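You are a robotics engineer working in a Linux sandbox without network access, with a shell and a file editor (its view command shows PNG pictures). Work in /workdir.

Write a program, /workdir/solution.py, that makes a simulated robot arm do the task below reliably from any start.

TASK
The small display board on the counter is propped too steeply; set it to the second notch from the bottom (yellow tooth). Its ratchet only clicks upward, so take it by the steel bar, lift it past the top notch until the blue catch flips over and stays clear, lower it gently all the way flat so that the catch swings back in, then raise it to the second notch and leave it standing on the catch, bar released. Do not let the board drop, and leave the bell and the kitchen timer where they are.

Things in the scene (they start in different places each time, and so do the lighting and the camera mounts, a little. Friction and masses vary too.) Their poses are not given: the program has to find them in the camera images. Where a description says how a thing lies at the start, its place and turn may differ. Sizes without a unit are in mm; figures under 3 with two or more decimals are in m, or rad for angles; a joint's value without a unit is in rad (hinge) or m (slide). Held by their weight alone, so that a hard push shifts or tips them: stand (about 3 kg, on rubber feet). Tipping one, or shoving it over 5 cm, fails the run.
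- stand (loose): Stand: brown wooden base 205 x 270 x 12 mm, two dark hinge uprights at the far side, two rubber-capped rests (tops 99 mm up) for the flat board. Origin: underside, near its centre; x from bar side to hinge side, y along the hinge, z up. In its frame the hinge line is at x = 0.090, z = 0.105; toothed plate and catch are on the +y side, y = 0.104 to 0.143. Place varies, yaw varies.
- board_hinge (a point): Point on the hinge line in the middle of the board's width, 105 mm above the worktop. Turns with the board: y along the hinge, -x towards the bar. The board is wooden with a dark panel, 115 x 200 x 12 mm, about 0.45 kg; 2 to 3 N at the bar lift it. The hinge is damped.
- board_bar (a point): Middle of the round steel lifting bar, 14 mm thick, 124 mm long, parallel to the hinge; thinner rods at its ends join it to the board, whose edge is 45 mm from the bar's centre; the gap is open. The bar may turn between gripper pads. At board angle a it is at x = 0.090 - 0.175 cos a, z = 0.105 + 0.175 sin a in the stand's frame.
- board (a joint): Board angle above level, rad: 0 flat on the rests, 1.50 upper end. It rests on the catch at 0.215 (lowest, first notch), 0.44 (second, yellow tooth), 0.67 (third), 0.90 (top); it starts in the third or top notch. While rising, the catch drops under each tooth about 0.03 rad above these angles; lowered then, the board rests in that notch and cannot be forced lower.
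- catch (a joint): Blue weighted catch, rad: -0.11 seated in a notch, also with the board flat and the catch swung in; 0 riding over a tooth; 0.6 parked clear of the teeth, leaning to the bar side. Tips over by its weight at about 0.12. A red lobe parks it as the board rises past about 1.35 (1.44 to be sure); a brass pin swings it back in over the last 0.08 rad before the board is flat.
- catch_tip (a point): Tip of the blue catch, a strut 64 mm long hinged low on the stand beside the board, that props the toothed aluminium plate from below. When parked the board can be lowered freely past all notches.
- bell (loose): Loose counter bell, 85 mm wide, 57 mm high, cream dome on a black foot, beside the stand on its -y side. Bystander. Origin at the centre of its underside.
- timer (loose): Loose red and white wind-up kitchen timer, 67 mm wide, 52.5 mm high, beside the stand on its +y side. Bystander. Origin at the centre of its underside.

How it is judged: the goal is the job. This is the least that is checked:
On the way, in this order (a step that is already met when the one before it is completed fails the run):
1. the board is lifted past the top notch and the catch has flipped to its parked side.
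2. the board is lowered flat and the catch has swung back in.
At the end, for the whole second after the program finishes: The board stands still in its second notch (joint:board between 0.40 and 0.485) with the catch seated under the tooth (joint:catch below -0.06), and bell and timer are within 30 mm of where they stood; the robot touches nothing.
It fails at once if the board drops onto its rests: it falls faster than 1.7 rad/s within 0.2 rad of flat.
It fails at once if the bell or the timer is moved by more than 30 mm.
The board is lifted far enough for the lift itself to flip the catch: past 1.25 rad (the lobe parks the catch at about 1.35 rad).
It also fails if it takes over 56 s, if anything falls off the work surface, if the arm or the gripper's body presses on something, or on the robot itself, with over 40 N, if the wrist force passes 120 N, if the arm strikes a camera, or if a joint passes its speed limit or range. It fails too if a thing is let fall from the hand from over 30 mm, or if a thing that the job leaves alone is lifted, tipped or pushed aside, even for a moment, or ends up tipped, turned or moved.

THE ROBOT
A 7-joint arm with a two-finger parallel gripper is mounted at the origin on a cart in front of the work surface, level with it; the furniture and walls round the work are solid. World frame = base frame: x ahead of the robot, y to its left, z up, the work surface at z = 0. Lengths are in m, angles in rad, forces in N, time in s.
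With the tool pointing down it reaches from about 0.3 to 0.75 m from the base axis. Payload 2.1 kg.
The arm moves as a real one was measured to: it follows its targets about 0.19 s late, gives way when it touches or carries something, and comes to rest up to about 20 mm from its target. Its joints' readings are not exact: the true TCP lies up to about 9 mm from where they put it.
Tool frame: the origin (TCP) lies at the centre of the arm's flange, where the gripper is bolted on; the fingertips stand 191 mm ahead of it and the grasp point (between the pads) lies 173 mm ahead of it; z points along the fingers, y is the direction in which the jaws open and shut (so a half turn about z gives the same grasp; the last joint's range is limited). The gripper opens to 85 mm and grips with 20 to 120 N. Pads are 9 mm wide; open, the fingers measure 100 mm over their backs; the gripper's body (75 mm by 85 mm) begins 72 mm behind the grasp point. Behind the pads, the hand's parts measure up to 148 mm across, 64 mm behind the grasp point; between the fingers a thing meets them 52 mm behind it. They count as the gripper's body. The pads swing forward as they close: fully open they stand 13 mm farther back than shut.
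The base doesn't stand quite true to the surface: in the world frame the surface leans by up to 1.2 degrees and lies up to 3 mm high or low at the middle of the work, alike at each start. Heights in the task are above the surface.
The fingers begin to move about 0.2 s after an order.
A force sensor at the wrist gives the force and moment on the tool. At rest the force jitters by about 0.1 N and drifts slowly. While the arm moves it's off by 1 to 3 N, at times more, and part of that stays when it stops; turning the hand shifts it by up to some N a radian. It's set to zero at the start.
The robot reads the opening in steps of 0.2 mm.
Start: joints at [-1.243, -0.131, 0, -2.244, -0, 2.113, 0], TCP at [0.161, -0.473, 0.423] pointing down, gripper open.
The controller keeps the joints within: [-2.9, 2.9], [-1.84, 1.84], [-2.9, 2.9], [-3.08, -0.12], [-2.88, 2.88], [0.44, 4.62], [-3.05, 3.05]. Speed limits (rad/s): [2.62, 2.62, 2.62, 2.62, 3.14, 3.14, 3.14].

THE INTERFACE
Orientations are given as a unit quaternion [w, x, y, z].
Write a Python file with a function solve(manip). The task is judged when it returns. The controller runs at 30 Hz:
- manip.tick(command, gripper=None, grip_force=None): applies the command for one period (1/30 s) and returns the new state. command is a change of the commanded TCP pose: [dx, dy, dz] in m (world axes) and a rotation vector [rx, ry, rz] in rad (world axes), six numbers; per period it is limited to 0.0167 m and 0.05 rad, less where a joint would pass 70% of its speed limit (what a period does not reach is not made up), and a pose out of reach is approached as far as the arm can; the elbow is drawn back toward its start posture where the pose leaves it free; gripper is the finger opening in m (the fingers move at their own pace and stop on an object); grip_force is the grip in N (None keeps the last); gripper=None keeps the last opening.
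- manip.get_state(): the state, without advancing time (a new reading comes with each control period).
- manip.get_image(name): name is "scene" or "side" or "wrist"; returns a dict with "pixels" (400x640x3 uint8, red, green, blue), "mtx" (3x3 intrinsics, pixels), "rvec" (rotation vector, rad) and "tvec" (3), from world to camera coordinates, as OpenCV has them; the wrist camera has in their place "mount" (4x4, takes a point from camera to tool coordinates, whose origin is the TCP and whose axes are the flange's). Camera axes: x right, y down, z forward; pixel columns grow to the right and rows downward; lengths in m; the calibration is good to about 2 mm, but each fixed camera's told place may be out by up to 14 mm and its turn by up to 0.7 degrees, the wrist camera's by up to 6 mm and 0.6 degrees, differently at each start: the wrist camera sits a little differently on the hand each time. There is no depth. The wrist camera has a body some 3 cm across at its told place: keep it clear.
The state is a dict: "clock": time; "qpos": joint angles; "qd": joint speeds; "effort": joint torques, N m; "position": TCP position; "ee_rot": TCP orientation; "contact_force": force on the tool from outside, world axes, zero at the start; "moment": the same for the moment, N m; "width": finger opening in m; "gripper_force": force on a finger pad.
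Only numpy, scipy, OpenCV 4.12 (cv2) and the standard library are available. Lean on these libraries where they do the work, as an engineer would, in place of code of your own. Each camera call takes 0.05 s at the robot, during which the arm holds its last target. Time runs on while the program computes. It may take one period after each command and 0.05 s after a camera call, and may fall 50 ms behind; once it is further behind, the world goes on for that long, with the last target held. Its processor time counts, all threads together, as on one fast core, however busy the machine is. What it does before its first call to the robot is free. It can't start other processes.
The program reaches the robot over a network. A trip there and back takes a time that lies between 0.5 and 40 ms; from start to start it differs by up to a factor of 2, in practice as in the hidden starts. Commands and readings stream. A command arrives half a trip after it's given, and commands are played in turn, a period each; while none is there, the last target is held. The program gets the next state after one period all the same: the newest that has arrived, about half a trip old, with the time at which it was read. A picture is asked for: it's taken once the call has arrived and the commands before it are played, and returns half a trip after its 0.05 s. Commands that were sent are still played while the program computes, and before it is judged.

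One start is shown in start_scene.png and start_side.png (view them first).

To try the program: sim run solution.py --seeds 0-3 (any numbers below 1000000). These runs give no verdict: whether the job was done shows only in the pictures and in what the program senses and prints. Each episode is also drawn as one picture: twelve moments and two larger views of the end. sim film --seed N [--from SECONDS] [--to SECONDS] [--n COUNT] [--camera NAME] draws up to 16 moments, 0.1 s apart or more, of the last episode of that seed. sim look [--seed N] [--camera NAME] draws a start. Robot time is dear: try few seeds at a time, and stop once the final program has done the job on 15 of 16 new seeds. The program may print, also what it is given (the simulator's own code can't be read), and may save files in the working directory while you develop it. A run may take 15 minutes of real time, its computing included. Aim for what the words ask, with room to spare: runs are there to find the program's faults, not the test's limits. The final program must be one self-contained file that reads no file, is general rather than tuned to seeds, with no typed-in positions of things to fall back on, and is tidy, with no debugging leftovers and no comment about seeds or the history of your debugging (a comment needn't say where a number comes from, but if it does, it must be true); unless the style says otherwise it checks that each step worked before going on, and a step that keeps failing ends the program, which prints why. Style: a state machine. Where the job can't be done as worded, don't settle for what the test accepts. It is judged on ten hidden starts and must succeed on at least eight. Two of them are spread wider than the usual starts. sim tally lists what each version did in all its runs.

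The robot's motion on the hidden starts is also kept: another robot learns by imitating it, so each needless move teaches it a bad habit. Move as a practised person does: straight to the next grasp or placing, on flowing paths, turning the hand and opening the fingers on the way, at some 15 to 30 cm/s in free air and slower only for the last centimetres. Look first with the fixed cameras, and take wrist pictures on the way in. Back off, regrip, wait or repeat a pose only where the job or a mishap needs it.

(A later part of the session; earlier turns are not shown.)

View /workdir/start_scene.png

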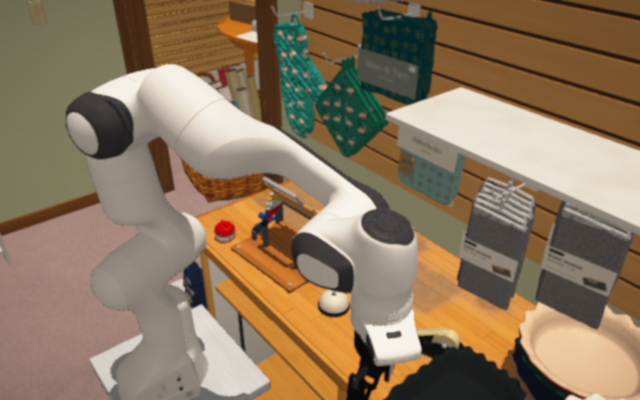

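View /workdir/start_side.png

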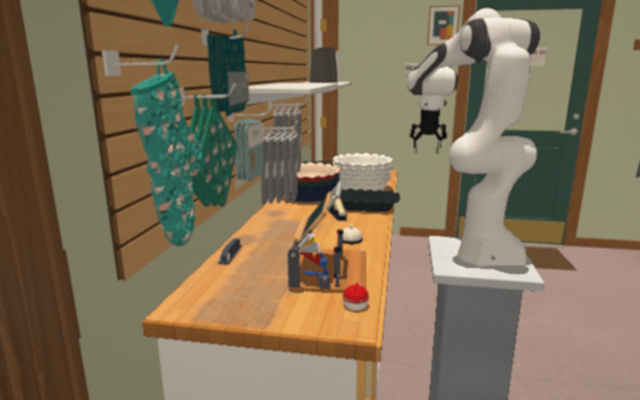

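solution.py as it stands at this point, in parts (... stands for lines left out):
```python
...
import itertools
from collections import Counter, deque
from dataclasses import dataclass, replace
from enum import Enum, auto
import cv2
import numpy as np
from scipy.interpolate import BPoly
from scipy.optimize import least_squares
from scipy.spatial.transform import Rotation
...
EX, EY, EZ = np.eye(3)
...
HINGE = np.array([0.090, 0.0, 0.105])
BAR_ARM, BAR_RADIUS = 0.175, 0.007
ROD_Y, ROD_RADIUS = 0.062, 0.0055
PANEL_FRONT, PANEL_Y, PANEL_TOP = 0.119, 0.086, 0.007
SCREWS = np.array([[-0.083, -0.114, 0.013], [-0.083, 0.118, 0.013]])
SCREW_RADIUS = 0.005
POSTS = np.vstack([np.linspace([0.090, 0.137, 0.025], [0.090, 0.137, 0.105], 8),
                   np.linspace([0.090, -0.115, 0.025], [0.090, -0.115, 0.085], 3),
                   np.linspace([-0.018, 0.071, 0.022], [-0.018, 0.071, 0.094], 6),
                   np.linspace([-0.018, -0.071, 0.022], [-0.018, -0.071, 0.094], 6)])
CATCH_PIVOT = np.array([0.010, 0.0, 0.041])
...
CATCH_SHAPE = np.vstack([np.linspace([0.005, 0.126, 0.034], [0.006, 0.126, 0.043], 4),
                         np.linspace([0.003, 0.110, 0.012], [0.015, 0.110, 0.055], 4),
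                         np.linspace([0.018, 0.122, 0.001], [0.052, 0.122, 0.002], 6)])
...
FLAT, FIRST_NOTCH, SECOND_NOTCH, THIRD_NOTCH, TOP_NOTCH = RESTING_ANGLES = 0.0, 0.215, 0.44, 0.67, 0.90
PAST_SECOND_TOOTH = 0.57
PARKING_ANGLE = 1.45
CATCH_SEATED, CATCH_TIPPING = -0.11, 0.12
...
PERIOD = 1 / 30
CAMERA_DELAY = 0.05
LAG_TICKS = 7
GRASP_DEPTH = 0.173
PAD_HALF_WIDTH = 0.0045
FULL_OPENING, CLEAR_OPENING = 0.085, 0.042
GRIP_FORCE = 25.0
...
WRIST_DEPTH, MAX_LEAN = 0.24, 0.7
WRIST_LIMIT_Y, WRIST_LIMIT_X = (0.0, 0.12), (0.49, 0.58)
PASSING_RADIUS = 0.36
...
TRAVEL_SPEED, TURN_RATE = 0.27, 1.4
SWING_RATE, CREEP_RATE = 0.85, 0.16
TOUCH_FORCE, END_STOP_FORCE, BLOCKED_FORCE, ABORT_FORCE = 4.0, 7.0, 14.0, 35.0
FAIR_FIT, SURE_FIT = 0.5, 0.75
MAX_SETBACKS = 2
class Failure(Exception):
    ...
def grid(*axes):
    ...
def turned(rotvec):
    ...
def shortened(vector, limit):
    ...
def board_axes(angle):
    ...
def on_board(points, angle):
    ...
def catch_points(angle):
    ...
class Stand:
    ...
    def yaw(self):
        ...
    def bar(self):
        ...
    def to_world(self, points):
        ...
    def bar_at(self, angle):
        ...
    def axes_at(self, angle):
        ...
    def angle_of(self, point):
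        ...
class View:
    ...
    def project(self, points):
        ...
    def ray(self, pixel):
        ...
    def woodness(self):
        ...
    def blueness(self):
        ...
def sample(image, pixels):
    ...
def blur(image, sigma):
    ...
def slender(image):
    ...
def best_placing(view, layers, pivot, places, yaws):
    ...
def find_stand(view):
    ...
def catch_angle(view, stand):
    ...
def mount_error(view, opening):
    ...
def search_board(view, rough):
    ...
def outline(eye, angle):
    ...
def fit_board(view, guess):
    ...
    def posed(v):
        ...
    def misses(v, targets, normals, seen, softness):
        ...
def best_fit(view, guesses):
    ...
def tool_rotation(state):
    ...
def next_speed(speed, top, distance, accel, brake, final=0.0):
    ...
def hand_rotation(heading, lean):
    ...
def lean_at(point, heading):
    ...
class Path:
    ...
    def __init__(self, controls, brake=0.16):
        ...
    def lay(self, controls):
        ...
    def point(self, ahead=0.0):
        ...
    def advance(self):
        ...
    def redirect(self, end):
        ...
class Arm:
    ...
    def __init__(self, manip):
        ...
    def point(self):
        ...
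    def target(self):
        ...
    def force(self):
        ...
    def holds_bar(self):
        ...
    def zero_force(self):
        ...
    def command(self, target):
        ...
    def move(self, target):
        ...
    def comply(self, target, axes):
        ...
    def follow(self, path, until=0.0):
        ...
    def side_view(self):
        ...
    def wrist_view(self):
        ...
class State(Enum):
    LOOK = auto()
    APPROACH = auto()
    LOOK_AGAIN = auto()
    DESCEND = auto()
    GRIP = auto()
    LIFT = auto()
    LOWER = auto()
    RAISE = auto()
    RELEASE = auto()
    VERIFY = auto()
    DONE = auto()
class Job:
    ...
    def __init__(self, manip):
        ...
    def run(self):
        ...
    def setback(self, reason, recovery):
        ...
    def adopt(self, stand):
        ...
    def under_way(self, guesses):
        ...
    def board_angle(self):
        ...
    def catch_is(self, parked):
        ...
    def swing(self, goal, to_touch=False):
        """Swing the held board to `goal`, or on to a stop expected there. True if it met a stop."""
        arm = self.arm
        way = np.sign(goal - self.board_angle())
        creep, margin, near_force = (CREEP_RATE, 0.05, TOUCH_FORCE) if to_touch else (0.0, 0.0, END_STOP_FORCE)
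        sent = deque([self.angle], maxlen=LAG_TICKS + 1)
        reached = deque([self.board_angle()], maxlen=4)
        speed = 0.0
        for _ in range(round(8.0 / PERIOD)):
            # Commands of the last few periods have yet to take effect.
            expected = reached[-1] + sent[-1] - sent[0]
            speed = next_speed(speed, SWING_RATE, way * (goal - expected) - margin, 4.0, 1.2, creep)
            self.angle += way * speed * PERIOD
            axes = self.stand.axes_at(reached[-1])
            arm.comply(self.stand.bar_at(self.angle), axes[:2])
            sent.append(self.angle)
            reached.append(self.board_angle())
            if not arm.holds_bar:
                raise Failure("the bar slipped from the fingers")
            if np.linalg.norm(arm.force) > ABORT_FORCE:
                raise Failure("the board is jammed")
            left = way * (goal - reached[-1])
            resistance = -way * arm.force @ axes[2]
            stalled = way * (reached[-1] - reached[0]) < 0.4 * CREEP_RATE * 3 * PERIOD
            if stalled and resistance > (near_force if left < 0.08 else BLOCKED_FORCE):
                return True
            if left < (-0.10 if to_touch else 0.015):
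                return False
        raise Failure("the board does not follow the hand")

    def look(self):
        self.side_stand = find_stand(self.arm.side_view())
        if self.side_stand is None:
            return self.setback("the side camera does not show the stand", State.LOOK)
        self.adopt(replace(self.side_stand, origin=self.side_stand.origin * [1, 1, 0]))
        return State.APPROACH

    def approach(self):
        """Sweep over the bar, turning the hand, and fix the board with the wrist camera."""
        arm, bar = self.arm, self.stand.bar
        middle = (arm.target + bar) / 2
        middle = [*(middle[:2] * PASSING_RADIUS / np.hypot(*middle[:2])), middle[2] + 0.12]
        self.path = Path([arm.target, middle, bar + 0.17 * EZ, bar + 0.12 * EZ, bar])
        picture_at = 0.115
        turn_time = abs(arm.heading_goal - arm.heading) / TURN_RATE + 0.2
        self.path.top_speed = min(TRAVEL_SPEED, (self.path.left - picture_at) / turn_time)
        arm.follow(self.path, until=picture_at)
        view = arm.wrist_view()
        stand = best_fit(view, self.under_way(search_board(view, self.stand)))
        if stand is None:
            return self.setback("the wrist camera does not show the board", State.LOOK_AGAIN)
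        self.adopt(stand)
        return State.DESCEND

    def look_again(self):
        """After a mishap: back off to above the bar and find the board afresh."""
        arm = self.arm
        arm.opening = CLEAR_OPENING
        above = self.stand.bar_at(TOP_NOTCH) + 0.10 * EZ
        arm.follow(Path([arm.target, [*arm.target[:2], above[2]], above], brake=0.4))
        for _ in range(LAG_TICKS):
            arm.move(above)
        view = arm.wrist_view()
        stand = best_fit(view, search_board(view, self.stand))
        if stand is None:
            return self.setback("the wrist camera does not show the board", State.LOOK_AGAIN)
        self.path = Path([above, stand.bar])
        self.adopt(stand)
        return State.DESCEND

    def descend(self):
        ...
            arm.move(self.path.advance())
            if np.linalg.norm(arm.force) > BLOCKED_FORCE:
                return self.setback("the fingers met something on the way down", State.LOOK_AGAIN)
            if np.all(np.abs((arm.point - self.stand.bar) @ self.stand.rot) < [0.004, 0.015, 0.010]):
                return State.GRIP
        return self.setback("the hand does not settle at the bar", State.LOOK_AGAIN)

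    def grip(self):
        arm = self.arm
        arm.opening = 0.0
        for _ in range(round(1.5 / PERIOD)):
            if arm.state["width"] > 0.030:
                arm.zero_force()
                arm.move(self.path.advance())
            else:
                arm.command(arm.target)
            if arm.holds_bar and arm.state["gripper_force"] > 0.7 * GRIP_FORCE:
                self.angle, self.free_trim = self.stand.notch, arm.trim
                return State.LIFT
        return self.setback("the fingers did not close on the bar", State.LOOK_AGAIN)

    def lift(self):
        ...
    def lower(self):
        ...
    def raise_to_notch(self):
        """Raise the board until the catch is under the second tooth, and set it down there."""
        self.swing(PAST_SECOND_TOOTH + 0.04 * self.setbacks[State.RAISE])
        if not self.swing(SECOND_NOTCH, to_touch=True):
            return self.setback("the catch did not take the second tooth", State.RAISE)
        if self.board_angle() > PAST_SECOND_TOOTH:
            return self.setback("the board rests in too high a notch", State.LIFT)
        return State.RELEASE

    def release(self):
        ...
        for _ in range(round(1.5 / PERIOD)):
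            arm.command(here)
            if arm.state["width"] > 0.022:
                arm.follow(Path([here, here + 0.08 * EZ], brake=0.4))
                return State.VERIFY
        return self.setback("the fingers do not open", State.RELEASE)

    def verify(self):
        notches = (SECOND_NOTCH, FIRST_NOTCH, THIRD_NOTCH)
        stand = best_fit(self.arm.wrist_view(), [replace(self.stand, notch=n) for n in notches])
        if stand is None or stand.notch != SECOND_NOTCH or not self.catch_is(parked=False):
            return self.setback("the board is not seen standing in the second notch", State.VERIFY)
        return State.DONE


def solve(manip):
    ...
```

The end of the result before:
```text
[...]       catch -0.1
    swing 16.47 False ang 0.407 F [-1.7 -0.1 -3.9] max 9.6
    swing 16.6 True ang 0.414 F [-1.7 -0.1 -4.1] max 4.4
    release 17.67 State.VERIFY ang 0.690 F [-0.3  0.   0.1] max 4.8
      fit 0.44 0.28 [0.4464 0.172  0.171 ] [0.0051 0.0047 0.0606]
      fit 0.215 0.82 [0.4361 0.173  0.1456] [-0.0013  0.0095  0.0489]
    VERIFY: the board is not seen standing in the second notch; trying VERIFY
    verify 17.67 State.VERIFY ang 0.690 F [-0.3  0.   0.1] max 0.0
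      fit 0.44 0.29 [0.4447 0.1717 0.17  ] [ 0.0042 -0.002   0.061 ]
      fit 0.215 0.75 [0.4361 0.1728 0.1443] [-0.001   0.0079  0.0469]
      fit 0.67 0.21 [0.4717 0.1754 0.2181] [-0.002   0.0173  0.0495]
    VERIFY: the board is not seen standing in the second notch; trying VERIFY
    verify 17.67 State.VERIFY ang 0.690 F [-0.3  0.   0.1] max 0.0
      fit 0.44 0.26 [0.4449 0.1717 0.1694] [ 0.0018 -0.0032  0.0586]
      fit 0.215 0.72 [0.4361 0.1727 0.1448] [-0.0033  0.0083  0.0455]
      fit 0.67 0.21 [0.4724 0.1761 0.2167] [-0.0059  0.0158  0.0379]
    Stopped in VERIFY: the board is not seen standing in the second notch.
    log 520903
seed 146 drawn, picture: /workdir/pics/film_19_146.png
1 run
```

```bash
cd /workdir; python3 - <<'E'
s=open('solution.py').read()
def rep(a,b):
    global s
    assert s.count(a)==1,a
    s=s.replace(a,b)
rep('''"""Swing the held board to `goal`, or on to a stop expected there. True if it met a stop."""''','''"""Swing the held board up to `goal`, or down on to a stop expected there. True if it met a stop."""''')
rep("way = np.sign(goal - self.board_angle())","way = -1 if to_touch else 1")
s=s.replace("to_touch","set_down")
rep('''        if not self.swing(SECOND_NOTCH, set_down=True):
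''','''        if not self.swing(SECOND_NOTCH, set_down=True) or self.board_angle() < SECOND_NOTCH - 0.06:
''')
rep("if self.board_angle() > PAST_SECOND_TOOTH:","if self.board_angle() > SECOND_NOTCH + 0.10:")
rep('''        if stand is None or stand.notch != SECOND_NOTCH or not self.catch_is(parked=False):
            return self.setback("the board is not seen standing in the second notch", State.VERIFY)
''','''        if stand is None:
            return self.setback("the wrist camera does not show the board", State.VERIFY)
        if stand.notch != SECOND_NOTCH or not self.catch_is(parked=False):
            return self.setback("the board does not stand in the second notch", State.LOOK_AGAIN)
''')
rep('''    def verify(self):
''','''    def verify(self):
        """Check from above that the board stays in its notch by itself."""
''')
rep('''    def grip(self):
''','''    def grip(self):
        """Close on the bar, zeroing the force sensor just before the pads touch."""
''')
rep('''    def look(self):
''','''    def look(self):
        """Find the stand roughly with the side camera."""
''')
open('solution.py','w').write(s)
E
cat > inj.py <<'E'

_sw=Job.swing
def _s(s,goal,set_down=False):
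    if goal==PAST_SECOND_TOOTH and not s.setbacks[State.RAISE]:goal=.42
    elif abs(goal-.61)<1e-6 and s.setbacks[State.RAISE]==1:goal=.80
    return _sw(s,goal,set_down)
Job.swing=_s
E
cat solution.py dbg.py inj.py wrap.py > dev.py; sim run dev.py --seeds 147; sed -n '/^# ---.* motion/,$p' solution.py
```

```text
seed 147: ran (24.74 s)
  peaks (forces smoothed over 0.04 s; joint_speed as a share of its limit): {'wrist_N': 22.01, 'joint_speed': 0.29}
  printed:
    look 0.0 State.APPROACH ang 0.305 F [0. 0. 0.] max 0.0 [ 0.5108  0.2418 -0.0051] 0.019999999999999997
      fit 0.67 0.79 [0.4702 0.2301 0.2098] [-0.0106  0.0018  0.0279]
    approach 3.33 State.DESCEND ang 1.038 F [ 2.   1.3 -2. ] max 4.4
      fit 0.67 0.63 [0.4694 0.2304 0.2123] [-0.0091 -0.0008  0.0244]
    descend 4.61 State.GRIP ang 0.707 F [-0.9 -0.6 -0.4] max 4.1 off [-0.0005  0.0017  0.009 ] 0.002
    grip 5.08 State.LIFT ang 0.660 F [ 6.8 -1.   0.7] max 6.9 off [-0.0015  0.     -0.0011] 0.002
    swing 6.61 False ang 1.437 F [ 3.8 -1.1 -2. ] max 7.9
      catch 0.6
    swing 9.59 True ang -0.026 F [3.7 0.7 8.1] max 8.9
      catch -0.1
    swing 10.92 False ang 0.406 F [-0.7  1.6 -3.1] max 10.5
    swing 12.22 False ang 0.336 F [-1.8  1.7 -0.8] max 5.8
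    RAISE: the catch did not take the second tooth; trying RAISE
    swing 13.42 False ang 0.789 F [-2.2 -0.1 -2.9] max 5.1
    swing 14.48 True ang 0.640 F [ 9.5 -2.3 16.1] max 18.9
    RAISE: the board rests in too high a notch; trying LIFT
    swing 16.52 False ang 1.440 F [ 2.5 -2.6 -2.1] max 22.1
      catch 0.6
    swing 19.2 True ang 0.027 F [2.7 1.3 7.7] max 8.3
      catch -0.1
    swing 20.78 False ang 0.639 F [-5.4 -0.7 -2.7] max 7.9
    swing 22.18 True ang 0.445 F [3.  0.3 4.4] max 5.8
    release 23.25 State.VERIFY ang 0.706 F [-0.3  0.5 -0.1] max 6.8
      fit 0.44 0.76 [0.448  0.2305 0.18  ] [-0.0049  0.0028  0.028 ]
      catch -0.1
    verify 23.25 State.DONE ang 0.706 F [-0.3  0.5 -0.1] max 0.0
    Done: the board stands in its second notch.
    log 541180
seed 147 drawn, picture: /workdir/pics/film_20_147.png
1 run
# ------------------------------------------------------------------------------ motion
def tool_rotation(state):
    return Rotation.from_quat(np.roll(state["ee_rot"], -1))


def next_speed(speed, top, distance, accel, brake, final=0.0):
    """One period of a speed profile that slows to `final` within `distance`."""
    return min(speed + accel * PERIOD, top, np.sqrt(final ** 2 + 2 * brake * max(distance, 0.0)))


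def hand_rotation(heading, lean):
    """Fingers down, tool x along `heading`, and the wrist leaning back about that axis."""
    return Rotation.from_euler("xz", [np.pi - lean, heading])


def lean_at(point, heading):
    """The least lean that keeps the wrist within its limit with the grasp point at `point`."""
    beyond = point[0] - np.interp(point[1], WRIST_LIMIT_Y, WRIST_LIMIT_X)
    return np.arcsin(np.clip(beyond / (WRIST_DEPTH * max(np.sin(heading), 0.6)), 0.0, np.sin(MAX_LEAN)))


class Path:
    """A Bezier curve, travelled with a smooth speed profile."""

    def __init__(self, controls, brake=0.16):
        self.top_speed, self.brake = TRAVEL_SPEED, brake
        self.speed = 0.0
        self.lay(controls)

    def lay(self, controls):
        self.points = BPoly(np.array(controls)[:, None], [0, 1])(np.linspace(0, 1, 200))
        self.lengths = np.r_[0, np.cumsum(np.linalg.norm(np.diff(self.points, axis=0), axis=1))]
        self.left = self.lengths[-1]

    def point(self, ahead=0.0):
        return np.array([np.interp(self.lengths[-1] - self.left + ahead, self.lengths, c) for c in self.points.T])

    def advance(self):
        self.speed = next_speed(self.speed, self.top_speed, self.left, 0.6, self.brake)
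        self.left = max(self.left - self.speed * PERIOD, 0.0)
        return self.point()

    def redirect(self, end):
        """Bend the rest of the way, without a kink, so that it comes straight down on `end`."""
        here = self.point()
        drop = (here[2] - end[2]) * EZ
        self.lay([here, self.point(ahead=0.15 * self.left), end + 0.75 * drop, end + 0.5 * drop, end])


class Arm:
    """Steers the grasp point and the hand's heading, and reads the sensors."""

    def __init__(self, manip):
        self.manip = manip
        self.state = manip.get_state()
        x_axis = tool_rotation(self.state).apply(EX)
        self.heading = self.heading_goal = np.arctan2(x_axis[1], x_axis[0])
        self.turn_rate = 0.0
        self.opening = FULL_OPENING
        self.sent_point, self.sent_rotation = self.point, hand_rotation(self.heading, 0.0)
        self.targets = deque([self.point] * LAG_TICKS, maxlen=LAG_TICKS)
        self.trim = np.zeros(3)
        self.forces = deque([self.state["contact_force"]], maxlen=3)
        self.force_zero = np.zeros(3)
        self.camera_shift = 0.0

    @property
    def point(self):
        return self.state["position"] + tool_rotation(self.state).apply(EZ * GRASP_DEPTH)

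    @property
    def target(self):
        return self.targets[-1]

    @property
    def force(self):
        return np.mean(self.forces, axis=0) - self.force_zero

    @property
    def holds_bar(self):
        return abs(self.state["width"] - 2 * BAR_RADIUS) < 0.005

    def zero_force(self):
        self.force_zero = np.mean(self.forces, axis=0)

    def command(self, target):
        """Send one period's command for the grasp point, turning the hand towards its goal."""
        wanted = np.clip(5.0 * (self.heading_goal - self.heading), -TURN_RATE, TURN_RATE)
        self.turn_rate += np.clip(wanted - self.turn_rate, -5.0 * PERIOD, 4.0 * PERIOD)
        self.heading += self.turn_rate * PERIOD
        rotation = hand_rotation(self.heading, lean_at(target, self.heading))
        turn = shortened((rotation * self.sent_rotation.inv()).as_rotvec(), 0.049)
        rotation = Rotation.from_rotvec(turn) * self.sent_rotation
        swept = rotation.apply(EZ * GRASP_DEPTH) - self.sent_rotation.apply(EZ * GRASP_DEPTH)
        step = shortened(target + self.trim - self.sent_point - swept, 0.015)
        self.sent_point, self.sent_rotation = self.sent_point + step + swept, rotation
        self.state = self.manip.tick([*step, *turn], self.opening, GRIP_FORCE)
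        self.targets.append(target)
        self.forces.append(self.state["contact_force"])

    def move(self, target):
        """One period in free air, trimming away the arm's standing error when it is slow."""
        speed = np.linalg.norm(target - self.targets[0]) / (LAG_TICKS * PERIOD)
        gain = 2.5 / (1 + (speed / 0.10) ** 2)
        self.trim = np.clip(self.trim + gain * PERIOD * (self.targets[0] - self.point), -0.03, 0.03)
        self.command(target)

    def comply(self, target, axes):
        """One period on the bar, giving way to loads along `axes`."""
        loads = axes @ self.force
        self.trim = self.trim + 0.002 * PERIOD * (loads - np.clip(loads, -2.0, 2.0)) @ axes
        self.command(target)

    def follow(self, path, until=0.0):
        while path.left > until:
            self.move(path.advance())

    def side_view(self):
        image = self.manip.get_image("side")
        rot = turned(image["rvec"]).T
        return View(image["pixels"], np.array(image["mtx"]), rot, -rot @ np.ravel(image["tvec"]))

    def wrist_view(self):
        """A wrist picture, placed where the hand was when it was taken."""
        before = self.manip.get_state()
        image = self.manip.get_image("wrist")
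        after = self.manip.get_state()
        mount = np.array(image["mount"])
        view = View(image["pixels"], np.array(image["mtx"]), mount[:3, :3], mount[:3, 3])
        if after["width"] > FULL_OPENING - 0.002:
            self.camera_shift = mount_error(view, after["width"])
        back = CAMERA_DELAY / max(after["clock"] - before["clock"], CAMERA_DELAY)
        position = after["position"] + back * np.subtract(before["position"], after["position"])
        tool = tool_rotation(after)
        tool = (tool * (tool.inv() * tool_rotation(before)) ** back).as_matrix()
        return replace(view, rot=tool @ view.rot, centre=position + tool @ (view.centre + self.camera_shift * EY))


# ----------------------------------------------------------------------- state machine
class State(Enum):
    LOOK = auto()
    APPROACH = auto()
    LOOK_AGAIN = auto()
    DESCEND = auto()
    GRIP = auto()
    LIFT = auto()
    LOWER = auto()
    RAISE = auto()
    RELEASE = auto()
    VERIFY = auto()
    DONE = auto()


class Job:
    """Each state's method does one step, checks it and returns the next state."""

    def __init__(self, manip):
        self.arm = Arm(manip)
        self.state = State.LOOK
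        self.setbacks = Counter()
        self.side_stand = None  # as the side camera has it, with that camera's errors
        self.stand = None       # as the arm has it
        self.path = None
        self.angle = None       # the board angle last commanded
        self.free_trim = None

    def run(self):
        steps = {State.LOOK: self.look, State.APPROACH: self.approach, State.LOOK_AGAIN: self.look_again,
                 State.DESCEND: self.descend, State.GRIP: self.grip, State.LIFT: self.lift,
                 State.LOWER: self.lower, State.RAISE: self.raise_to_notch, State.RELEASE: self.release,
                 State.VERIFY: self.verify}
        while self.state is not State.DONE:
            self.state = steps[self.state]()

    def setback(self, reason, recovery):
        """Go to the `recovery` state, unless this step has already failed too often."""
        self.setbacks[self.state] += 1
        if self.setbacks[self.state] > MAX_SETBACKS:
            raise Failure(reason)
        print(f"{self.state.name}: {reason}; trying {recovery.name}")
        return recovery

    def adopt(self, stand):
        self.stand = stand
        self.arm.heading_goal = stand.yaw + np.pi / 2
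        if self.path:
            self.path.redirect(stand.bar)

    def under_way(self, guesses):
        """Hand out the guesses one a period, so that fitting them does not halt the hand."""
        for guess in guesses:
            self.arm.move(self.path.advance())
            yield guess

    def board_angle(self):
        return self.stand.angle_of(self.arm.point)

    def catch_is(self, parked):
        """False if the side camera shows the catch on the other side of its tipping point."""
        angle = catch_angle(self.arm.side_view(), self.side_stand)
        if angle is None:
            print(f"{self.state.name}: the catch is not visible; going by touch")
            return True
        return (angle > CATCH_TIPPING) == parked

    def swing(self, goal, set_down=False):
        """Swing the held board up to `goal`, or down on to a stop expected there. True if it met a stop."""
        arm = self.arm
        way = -1 if set_down else 1
        creep, margin, near_force = (CREEP_RATE, 0.05, TOUCH_FORCE) if set_down else (0.0, 0.0, END_STOP_FORCE)
        sent = deque([self.angle], maxlen=LAG_TICKS + 1)
        reached = deque([self.board_angle()], maxlen=4)
        speed = 0.0
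        for _ in range(round(8.0 / PERIOD)):
            # Commands of the last few periods have yet to take effect.
            expected = reached[-1] + sent[-1] - sent[0]
            speed = next_speed(speed, SWING_RATE, way * (goal - expected) - margin, 4.0, 1.2, creep)
            self.angle += way * speed * PERIOD
            axes = self.stand.axes_at(reached[-1])
            arm.comply(self.stand.bar_at(self.angle), axes[:2])
            sent.append(self.angle)
            reached.append(self.board_angle())
            if not arm.holds_bar:
                raise Failure("the bar slipped from the fingers")
            if np.linalg.norm(arm.force) > ABORT_FORCE:
                raise Failure("the board is jammed")
            left = way * (goal - reached[-1])
            resistance = -way * arm.force @ axes[2]
            stalled = way * (reached[-1] - reached[0]) < 0.4 * CREEP_RATE * 3 * PERIOD
            if stalled and resistance > (near_force if left < 0.08 else BLOCKED_FORCE):
                return True
            if left < (-0.10 if set_down else 0.015):
                return False
        raise Failure("the board does not follow the hand")

    def look(self):
        """Find the stand roughly with the side camera."""
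        self.side_stand = find_stand(self.arm.side_view())
        if self.side_stand is None:
            return self.setback("the side camera does not show the stand", State.LOOK)
        self.adopt(replace(self.side_stand, origin=self.side_stand.origin * [1, 1, 0]))
        return State.APPROACH

    def approach(self):
        """Sweep over the bar, turning the hand, and fix the board with the wrist camera."""
        arm, bar = self.arm, self.stand.bar
        middle = (arm.target + bar) / 2
        middle = [*(middle[:2] * PASSING_RADIUS / np.hypot(*middle[:2])), middle[2] + 0.12]
        self.path = Path([arm.target, middle, bar + 0.17 * EZ, bar + 0.12 * EZ, bar])
        picture_at = 0.115
        turn_time = abs(arm.heading_goal - arm.heading) / TURN_RATE + 0.2
        self.path.top_speed = min(TRAVEL_SPEED, (self.path.left - picture_at) / turn_time)
        arm.follow(self.path, until=picture_at)
        view = arm.wrist_view()
        stand = best_fit(view, self.under_way(search_board(view, self.stand)))
        if stand is None:
            return self.setback("the wrist camera does not show the board", State.LOOK_AGAIN)
        self.adopt(stand)
        return State.DESCEND

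    def look_again(self):
        """After a mishap: back off to above the bar and find the board afresh."""
        arm = self.arm
        arm.opening = CLEAR_OPENING
        above = self.stand.bar_at(TOP_NOTCH) + 0.10 * EZ
        arm.follow(Path([arm.target, [*arm.target[:2], above[2]], above], brake=0.4))
        for _ in range(LAG_TICKS):
            arm.move(above)
        view = arm.wrist_view()
        stand = best_fit(view, search_board(view, self.stand))
        if stand is None:
            return self.setback("the wrist camera does not show the board", State.LOOK_AGAIN)
        self.path = Path([above, stand.bar])
        self.adopt(stand)
        return State.DESCEND

    def descend(self):
        """Come down astride the bar, with a last wrist picture on the way."""
        arm = self.arm
        arm.opening = CLEAR_OPENING
        arm.follow(self.path, until=0.035)
        stand = best_fit(arm.wrist_view(), [self.stand])
        if stand is not None:
            self.adopt(stand)
        arm.zero_force()
        for _ in range(round(3.0 / PERIOD)):
            arm.move(self.path.advance())
            if np.linalg.norm(arm.force) > BLOCKED_FORCE:
                return self.setback("the fingers met something on the way down", State.LOOK_AGAIN)
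            if np.all(np.abs((arm.point - self.stand.bar) @ self.stand.rot) < [0.004, 0.015, 0.010]):
                return State.GRIP
        return self.setback("the hand does not settle at the bar", State.LOOK_AGAIN)

    def grip(self):
        """Close on the bar, zeroing the force sensor just before the pads touch."""
        arm = self.arm
        arm.opening = 0.0
        for _ in range(round(1.5 / PERIOD)):
            if arm.state["width"] > 0.030:
                arm.zero_force()
                arm.move(self.path.advance())
            else:
                arm.command(arm.target)
            if arm.holds_bar and arm.state["gripper_force"] > 0.7 * GRIP_FORCE:
                self.angle, self.free_trim = self.stand.notch, arm.trim
                return State.LIFT
        return self.setback("the fingers did not close on the bar", State.LOOK_AGAIN)

    def lift(self):
        """Lift until the lobe has parked the catch, a little farther after each setback."""
        self.swing(PARKING_ANGLE + 0.025 * max(self.setbacks[State.LIFT], self.setbacks[State.LOWER]))
        if not self.catch_is(parked=True):
            return self.setback("the catch did not flip over", State.LIFT)
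        return State.LOWER

    def lower(self):
        """Lower the board on to its rests, which also gives the hinge's exact height."""
        if not self.swing(FLAT, set_down=True):
            raise Failure("the board did not meet its rests")
        if self.board_angle() > 0.10:
            return self.setback("the board stopped before it was flat", State.LIFT)
        if not self.catch_is(parked=False):
            return self.setback("the catch did not swing back in", State.LIFT)
        flat = self.board_angle()
        self.stand = replace(self.stand, origin=self.stand.origin + BAR_ARM * flat * EZ)
        self.angle -= flat
        return State.RAISE

    def raise_to_notch(self):
        """Raise the board until the catch is under the second tooth, and set it down there."""
        self.swing(PAST_SECOND_TOOTH + 0.04 * self.setbacks[State.RAISE])
        if not self.swing(SECOND_NOTCH, set_down=True) or self.board_angle() < SECOND_NOTCH - 0.06:
            return self.setback("the catch did not take the second tooth", State.RAISE)
        if self.board_angle() > SECOND_NOTCH + 0.10:
            return self.setback("the board rests in too high a notch", State.LIFT)
        return State.RELEASE

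    def release(self):
        """Stop pressing, let go of the bar and lift the hand clear."""
        arm = self.arm
        here = arm.point
        arm.trim, arm.opening = self.free_trim, CLEAR_OPENING
        for _ in range(round(1.5 / PERIOD)):
            arm.command(here)
            if arm.state["width"] > 0.022:
                arm.follow(Path([here, here + 0.08 * EZ], brake=0.4))
                return State.VERIFY
        return self.setback("the fingers do not open", State.RELEASE)

    def verify(self):
        """Check from above that the board stays in its notch by itself."""
        notches = (SECOND_NOTCH, FIRST_NOTCH, THIRD_NOTCH)
        stand = best_fit(self.arm.wrist_view(), [replace(self.stand, notch=n) for n in notches])
        if stand is None:
            return self.setback("the wrist camera does not show the board", State.VERIFY)
        if stand.notch != SECOND_NOTCH or not self.catch_is(parked=False):
            return self.setback("the board does not stand in the second notch", State.LOOK_AGAIN)
        return State.DONE


def solve(manip):
    job = Job(manip)
    try:
        job.run()
        print("Done: the board stands in its second notch.")
    except Failure as failure:
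        print(f"Stopped in {job.state.name}: {failure}.")
```

```bash
cd /workdir; sed -i 's/PAST_SECOND_TOOTH + 0.04 \* self/PAST_SECOND_TOOTH + 0.02 * self/' solution.py; awk 'length>120' solution.py; sim run solution.py --seeds 5000-5007
```

```text
seed 5000: ran (15.9 s)
  peaks (forces smoothed over 0.04 s; joint_speed as a share of its limit): {'wrist_N': 11.46, 'joint_speed': 0.29}
  printed:
    Done: the board stands in its second notch.
seed 5001: ran (15.12 s)
  peaks (forces smoothed over 0.04 s; joint_speed as a share of its limit): {'wrist_N': 8.47, 'joint_speed': 0.29}
  printed:
    Done: the board stands in its second notch.
seed 5002: ran (15.1 s)
  peaks (forces smoothed over 0.04 s; joint_speed as a share of its limit): {'wrist_N': 10.2, 'joint_speed': 0.29}
  printed:
    Done: the board stands in its second notch.
seed 5003: ran (14.49 s)
  peaks (forces smoothed over 0.04 s; joint_speed as a share of its limit): {'wrist_N': 10.03, 'joint_speed': 0.29}
  printed:
    Done: the board stands in its second notch.
seed 5004: ran (14.92 s)
  peaks (forces smoothed over 0.04 s; joint_speed as a share of its limit): {'wrist_N': 9.03, 'joint_speed': 0.29}
  printed:
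    Done: the board stands in its second notch.
seed 5005: ran (14.14 s)
  peaks (forces smoothed over 0.04 s; joint_speed as a share of its limit): {'wrist_N': 8.08, 'joint_speed': 0.29}
  printed:
    Done: the board stands in its second notch.
seed 5006: ran (14.11 s)
  peaks (forces smoothed over 0.04 s; joint_speed as a share of its limit): {'wrist_N': 9.27, 'joint_speed': 0.29}
  printed:
    Done: the board stands in its second notch.
seed 5007: ran (15.18 s)
  peaks (forces smoothed over 0.04 s; joint_speed as a share of its limit): {'wrist_N': 11.32, 'joint_speed': 0.29}
  printed:
    Done: the board stands in its second notch.
seed 5000 drawn, picture: /workdir/pics/film_28_5000.png
seed 5001 drawn, picture: /workdir/pics/film_28_5001.png
seed 5002 drawn, picture: /workdir/pics/film_28_5002.png
seed 5003 drawn, picture: /workdir/pics/film_28_5003.png
seed 5004 drawn, picture: /workdir/pics/film_28_5004.png
seed 5005 drawn, picture: /workdir/pics/film_28_5005.png
seed 5006 drawn, picture: /workdir/pics/film_28_5006.png
seed 5007 drawn, picture: /workdir/pics/film_28_5007.png
8 run
```

```bash
cd /workdir; sim run solution.py --seeds 5008-5015 | grep -v drawn; python3 - <<'E'
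import cv2,glob,numpy as np
ims=[]
for s in range(5000,5016):
    im=cv2.imread(sorted(glob.glob(f'pics/film_*_{s}.png'))[-1])
    c=cv2.resize(im[675+140:675+350,600+190:600+410],None,fx=2.25,fy=2.25,interpolation=cv2.INTER_CUBIC);cv2.putText(c,str(s),(5,20),0,.7,(255,255,255),2);ims.append(c)
cv2.imwrite('a.png',np.vstack([np.hstack(ims[i:i+4]) for i in range(0,16,4)]))
ims=[]
for s in range(5000,5016):
    im=cv2.imread(sorted(glob.glob(f'pics/film_*_{s}.png'))[-1])
    a,b=im[70:210,70:230],im[450+70:450+210,970:1130]
    ims.append(cv2.resize(np.hstack([im[70:210,370:530],b]),None,fx=1.5,fy=1.5,interpolation=cv2.INTER_CUBIC))
cv2.imwrite('b.png',np.vstack([np.hstack(ims[i:i+4]) for i in range(0,16,4)]))
E
sim tally
```

View /workdir/a.png

View /workdir/b.png

```text
seed 5008: ran (14.3 s)
  peaks (forces smoothed over 0.04 s; joint_speed as a share of its limit): {'wrist_N': 9.63, 'joint_speed': 0.29}
  printed:
    Done: the board stands in its second notch.
seed 5009: ran (14.56 s, 0.07 s of it while the program computed)
  peaks (forces smoothed over 0.04 s; joint_speed as a share of its limit): {'wrist_N': 8.76, 'joint_speed': 0.29}
  printed:
    Done: the board stands in its second notch.
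seed 5010: ran (13.92 s)
  peaks (forces smoothed over 0.04 s; joint_speed as a share of its limit): {'wrist_N': 10.69, 'joint_speed': 0.29}
  printed:
    Done: the board stands in its second notch.
seed 5011: ran (14.85 s)
  peaks (forces smoothed over 0.04 s; joint_speed as a share of its limit): {'wrist_N': 9.74, 'joint_speed': 0.29}
  printed:
    Done: the board stands in its second notch.
seed 5012: ran (14.77 s)
  peaks (forces smoothed over 0.04 s; joint_speed as a share of its limit): {'wrist_N': 9.86, 'joint_speed': 0.29}
  printed:
    Done: the board stands in its second notch.
seed 5013: ran (14.42 s)
  peaks (forces smoothed over 0.04 s; joint_speed as a share of its limit): {'wrist_N': 10.87, 'joint_speed': 0.29}
  printed:
    Done: the board stands in its second notch.
seed 5014: ran (13.93 s)
  peaks (forces smoothed over 0.04 s; joint_speed as a share of its limit): {'wrist_N': 12.22, 'joint_speed': 0.3}
  printed:
    Done: the board stands in its second notch.
seed 5015: ran (14.09 s)
  peaks (forces smoothed over 0.04 s; joint_speed as a share of its limit): {'wrist_N': 11.19, 'joint_speed': 0.3}
  printed:
    Done: the board stands in its second notch.
8 run
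version 1, probe0.py: 6 runs, on seeds 0-5; peak wrist force 0 N, highest fall 0 mm, largest shift of a thing to be left alone 0 mm
version 2, probe1.py: 2 runs, on seeds 0-1; peak wrist force 2 N, highest fall 0 mm, largest shift of a thing to be left alone 0 mm
version 3, dev.py: 2 runs, on seeds 0-1; peak wrist force 12 N, highest fall 0 mm, largest shift of a thing to be left alone 0 mm
version 4, dev.py: 4 runs, on seeds 1-4; peak wrist force 10 N, highest fall 0 mm, largest shift of a thing to be left alone 0 mm
version 5, dev.py: 4 runs, on seeds 103,118,135,144; peak wrist force 11 N, highest fall 0 mm, largest shift of a thing to be left alone 0 mm
version 6, dev.py: 1 runs, on seeds 146; peak wrist force 9 N, highest fall 0 mm, largest shift of a thing to be left alone 0 mm
version 7, dev.py: 1 runs, on seeds 147; peak wrist force 22 N, highest fall 0 mm, largest shift of a thing to be left alone 0 mm
version 8, solution.py as it stands: 16 runs, on seeds 5000-5015; peak wrist force 12 N, highest fall 0 mm, largest shift of a thing to be left alone 0 mm
```

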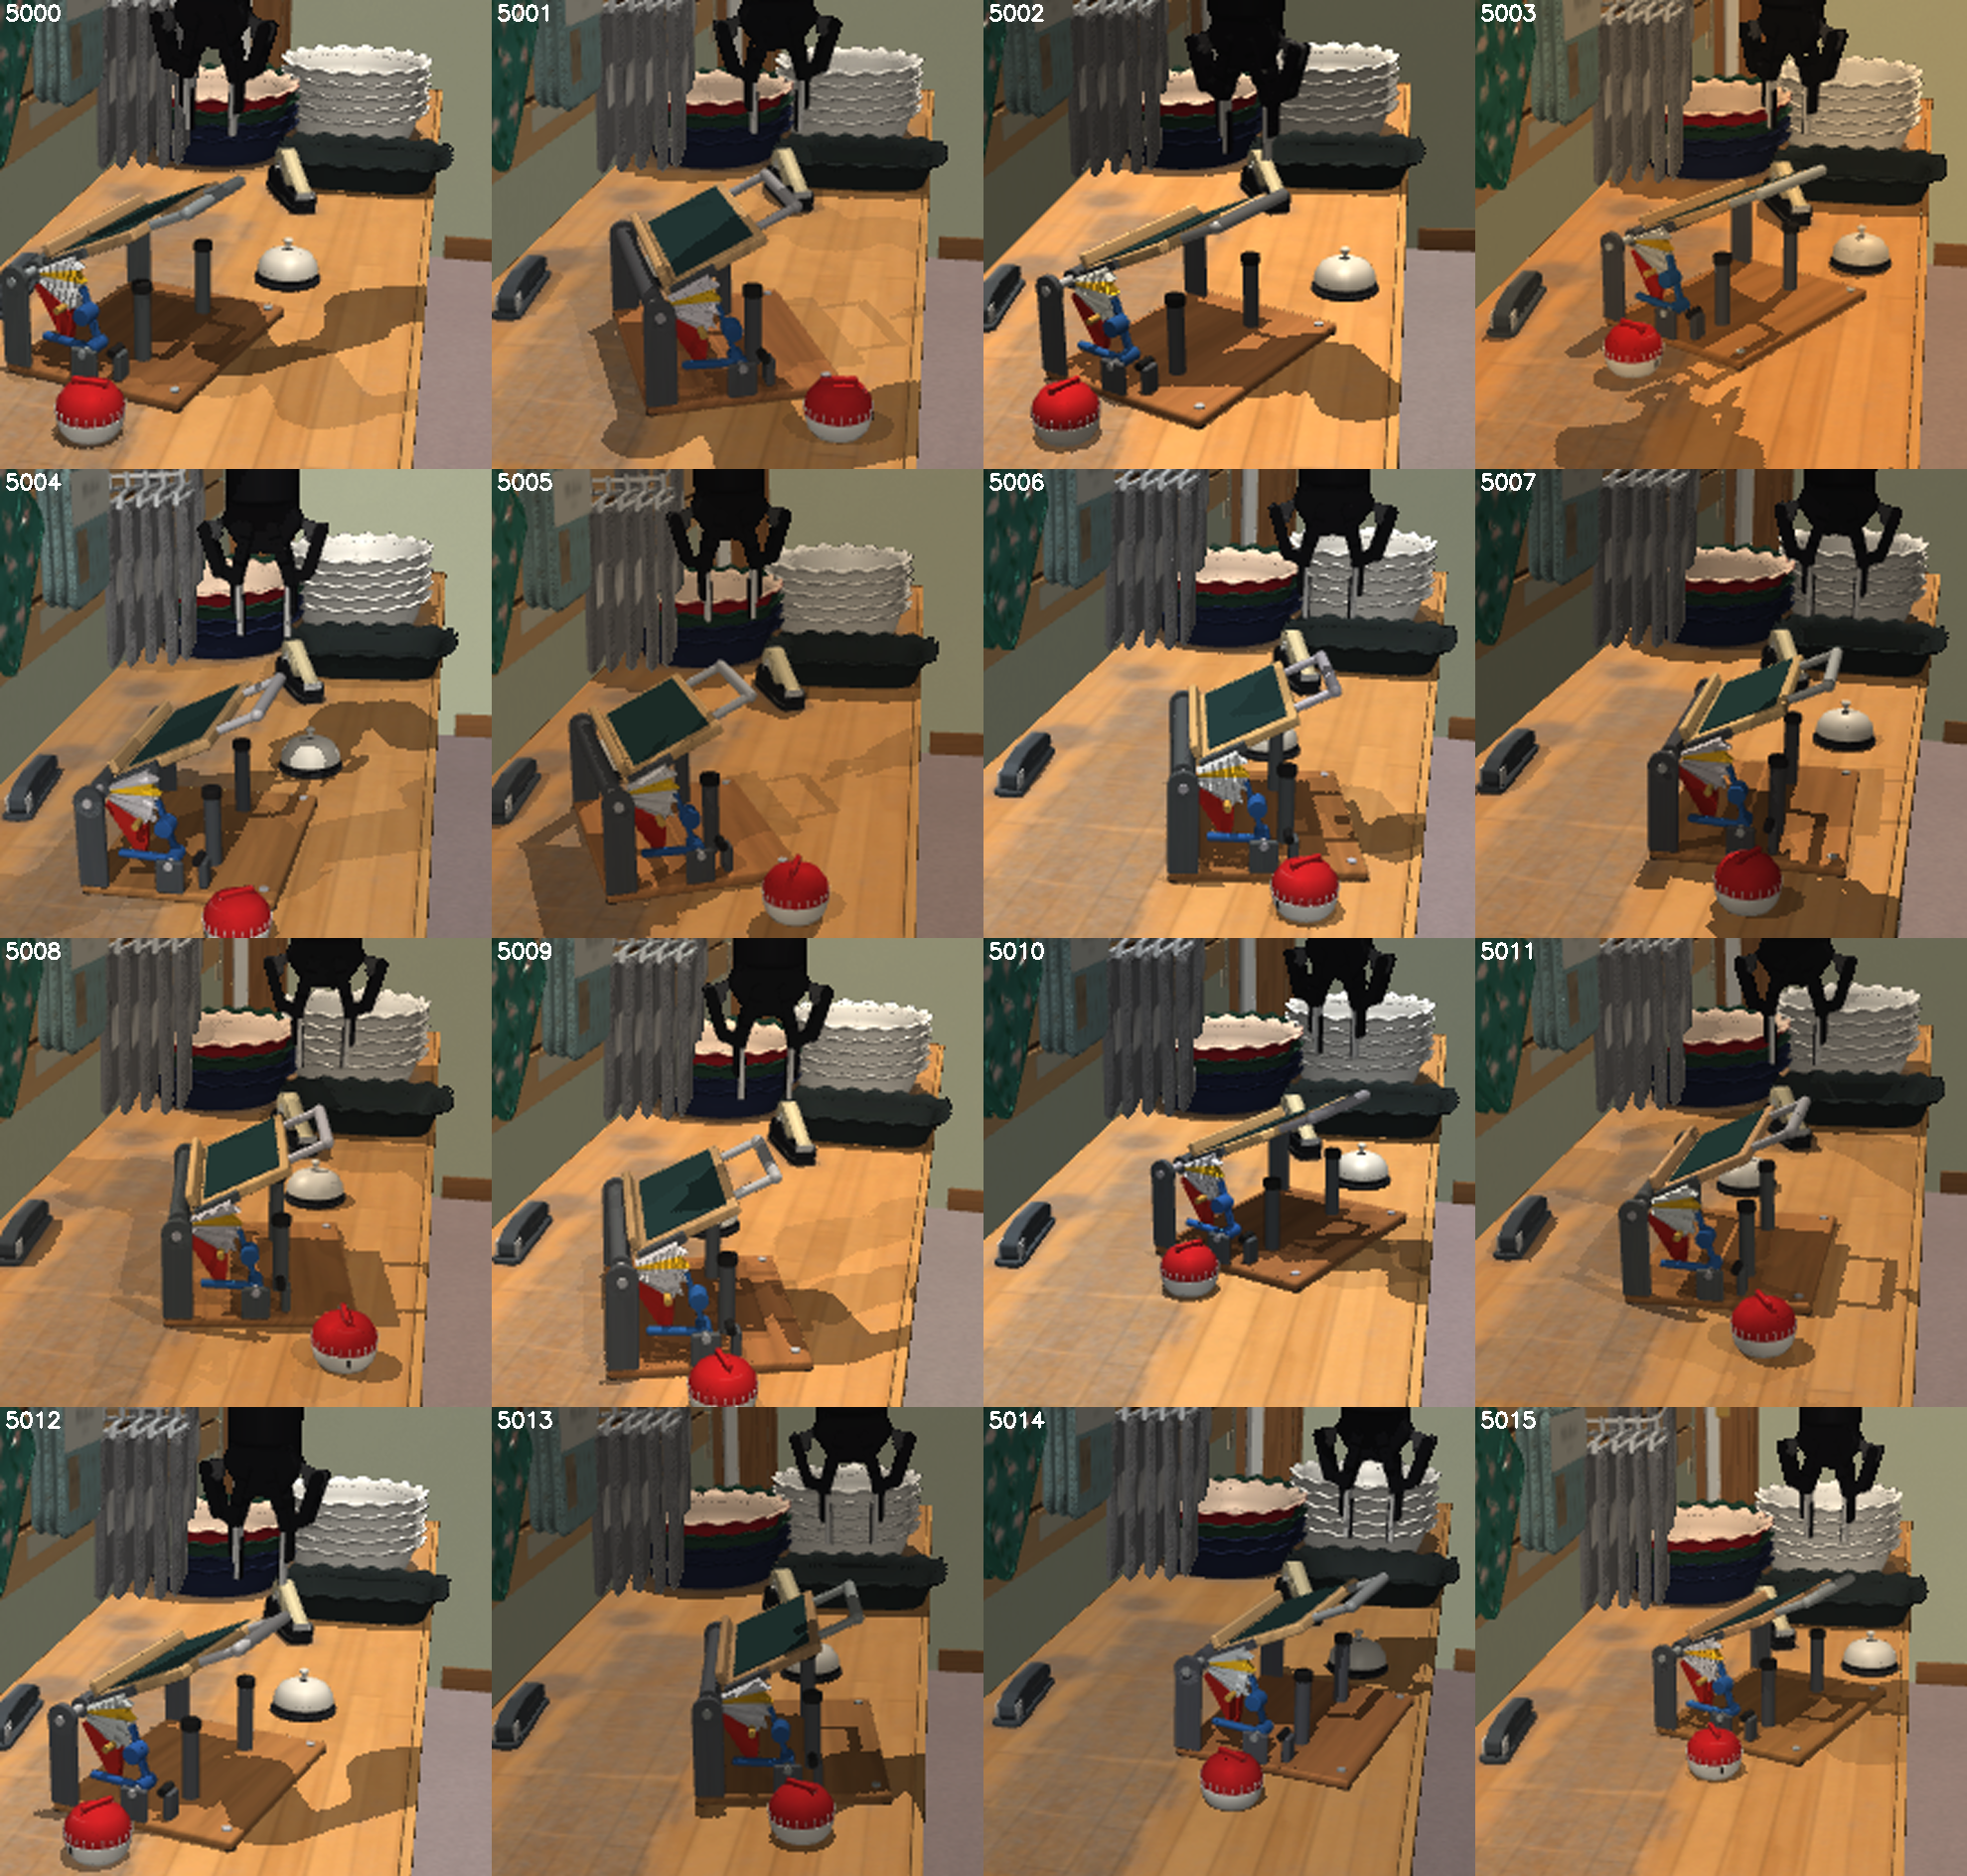

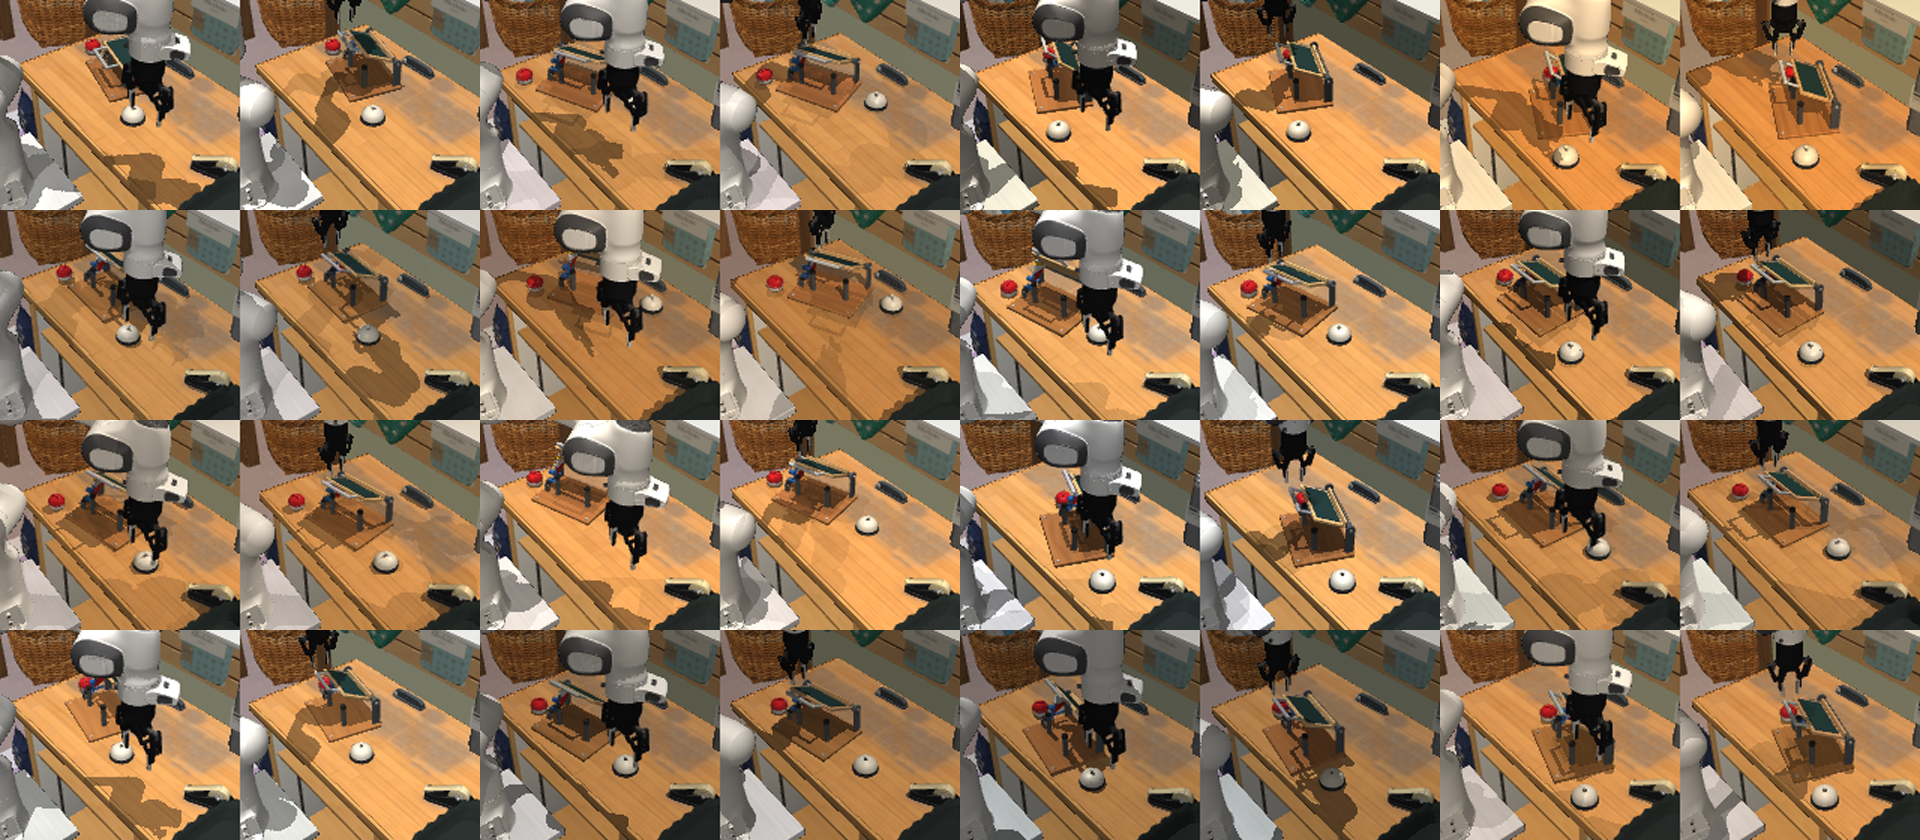

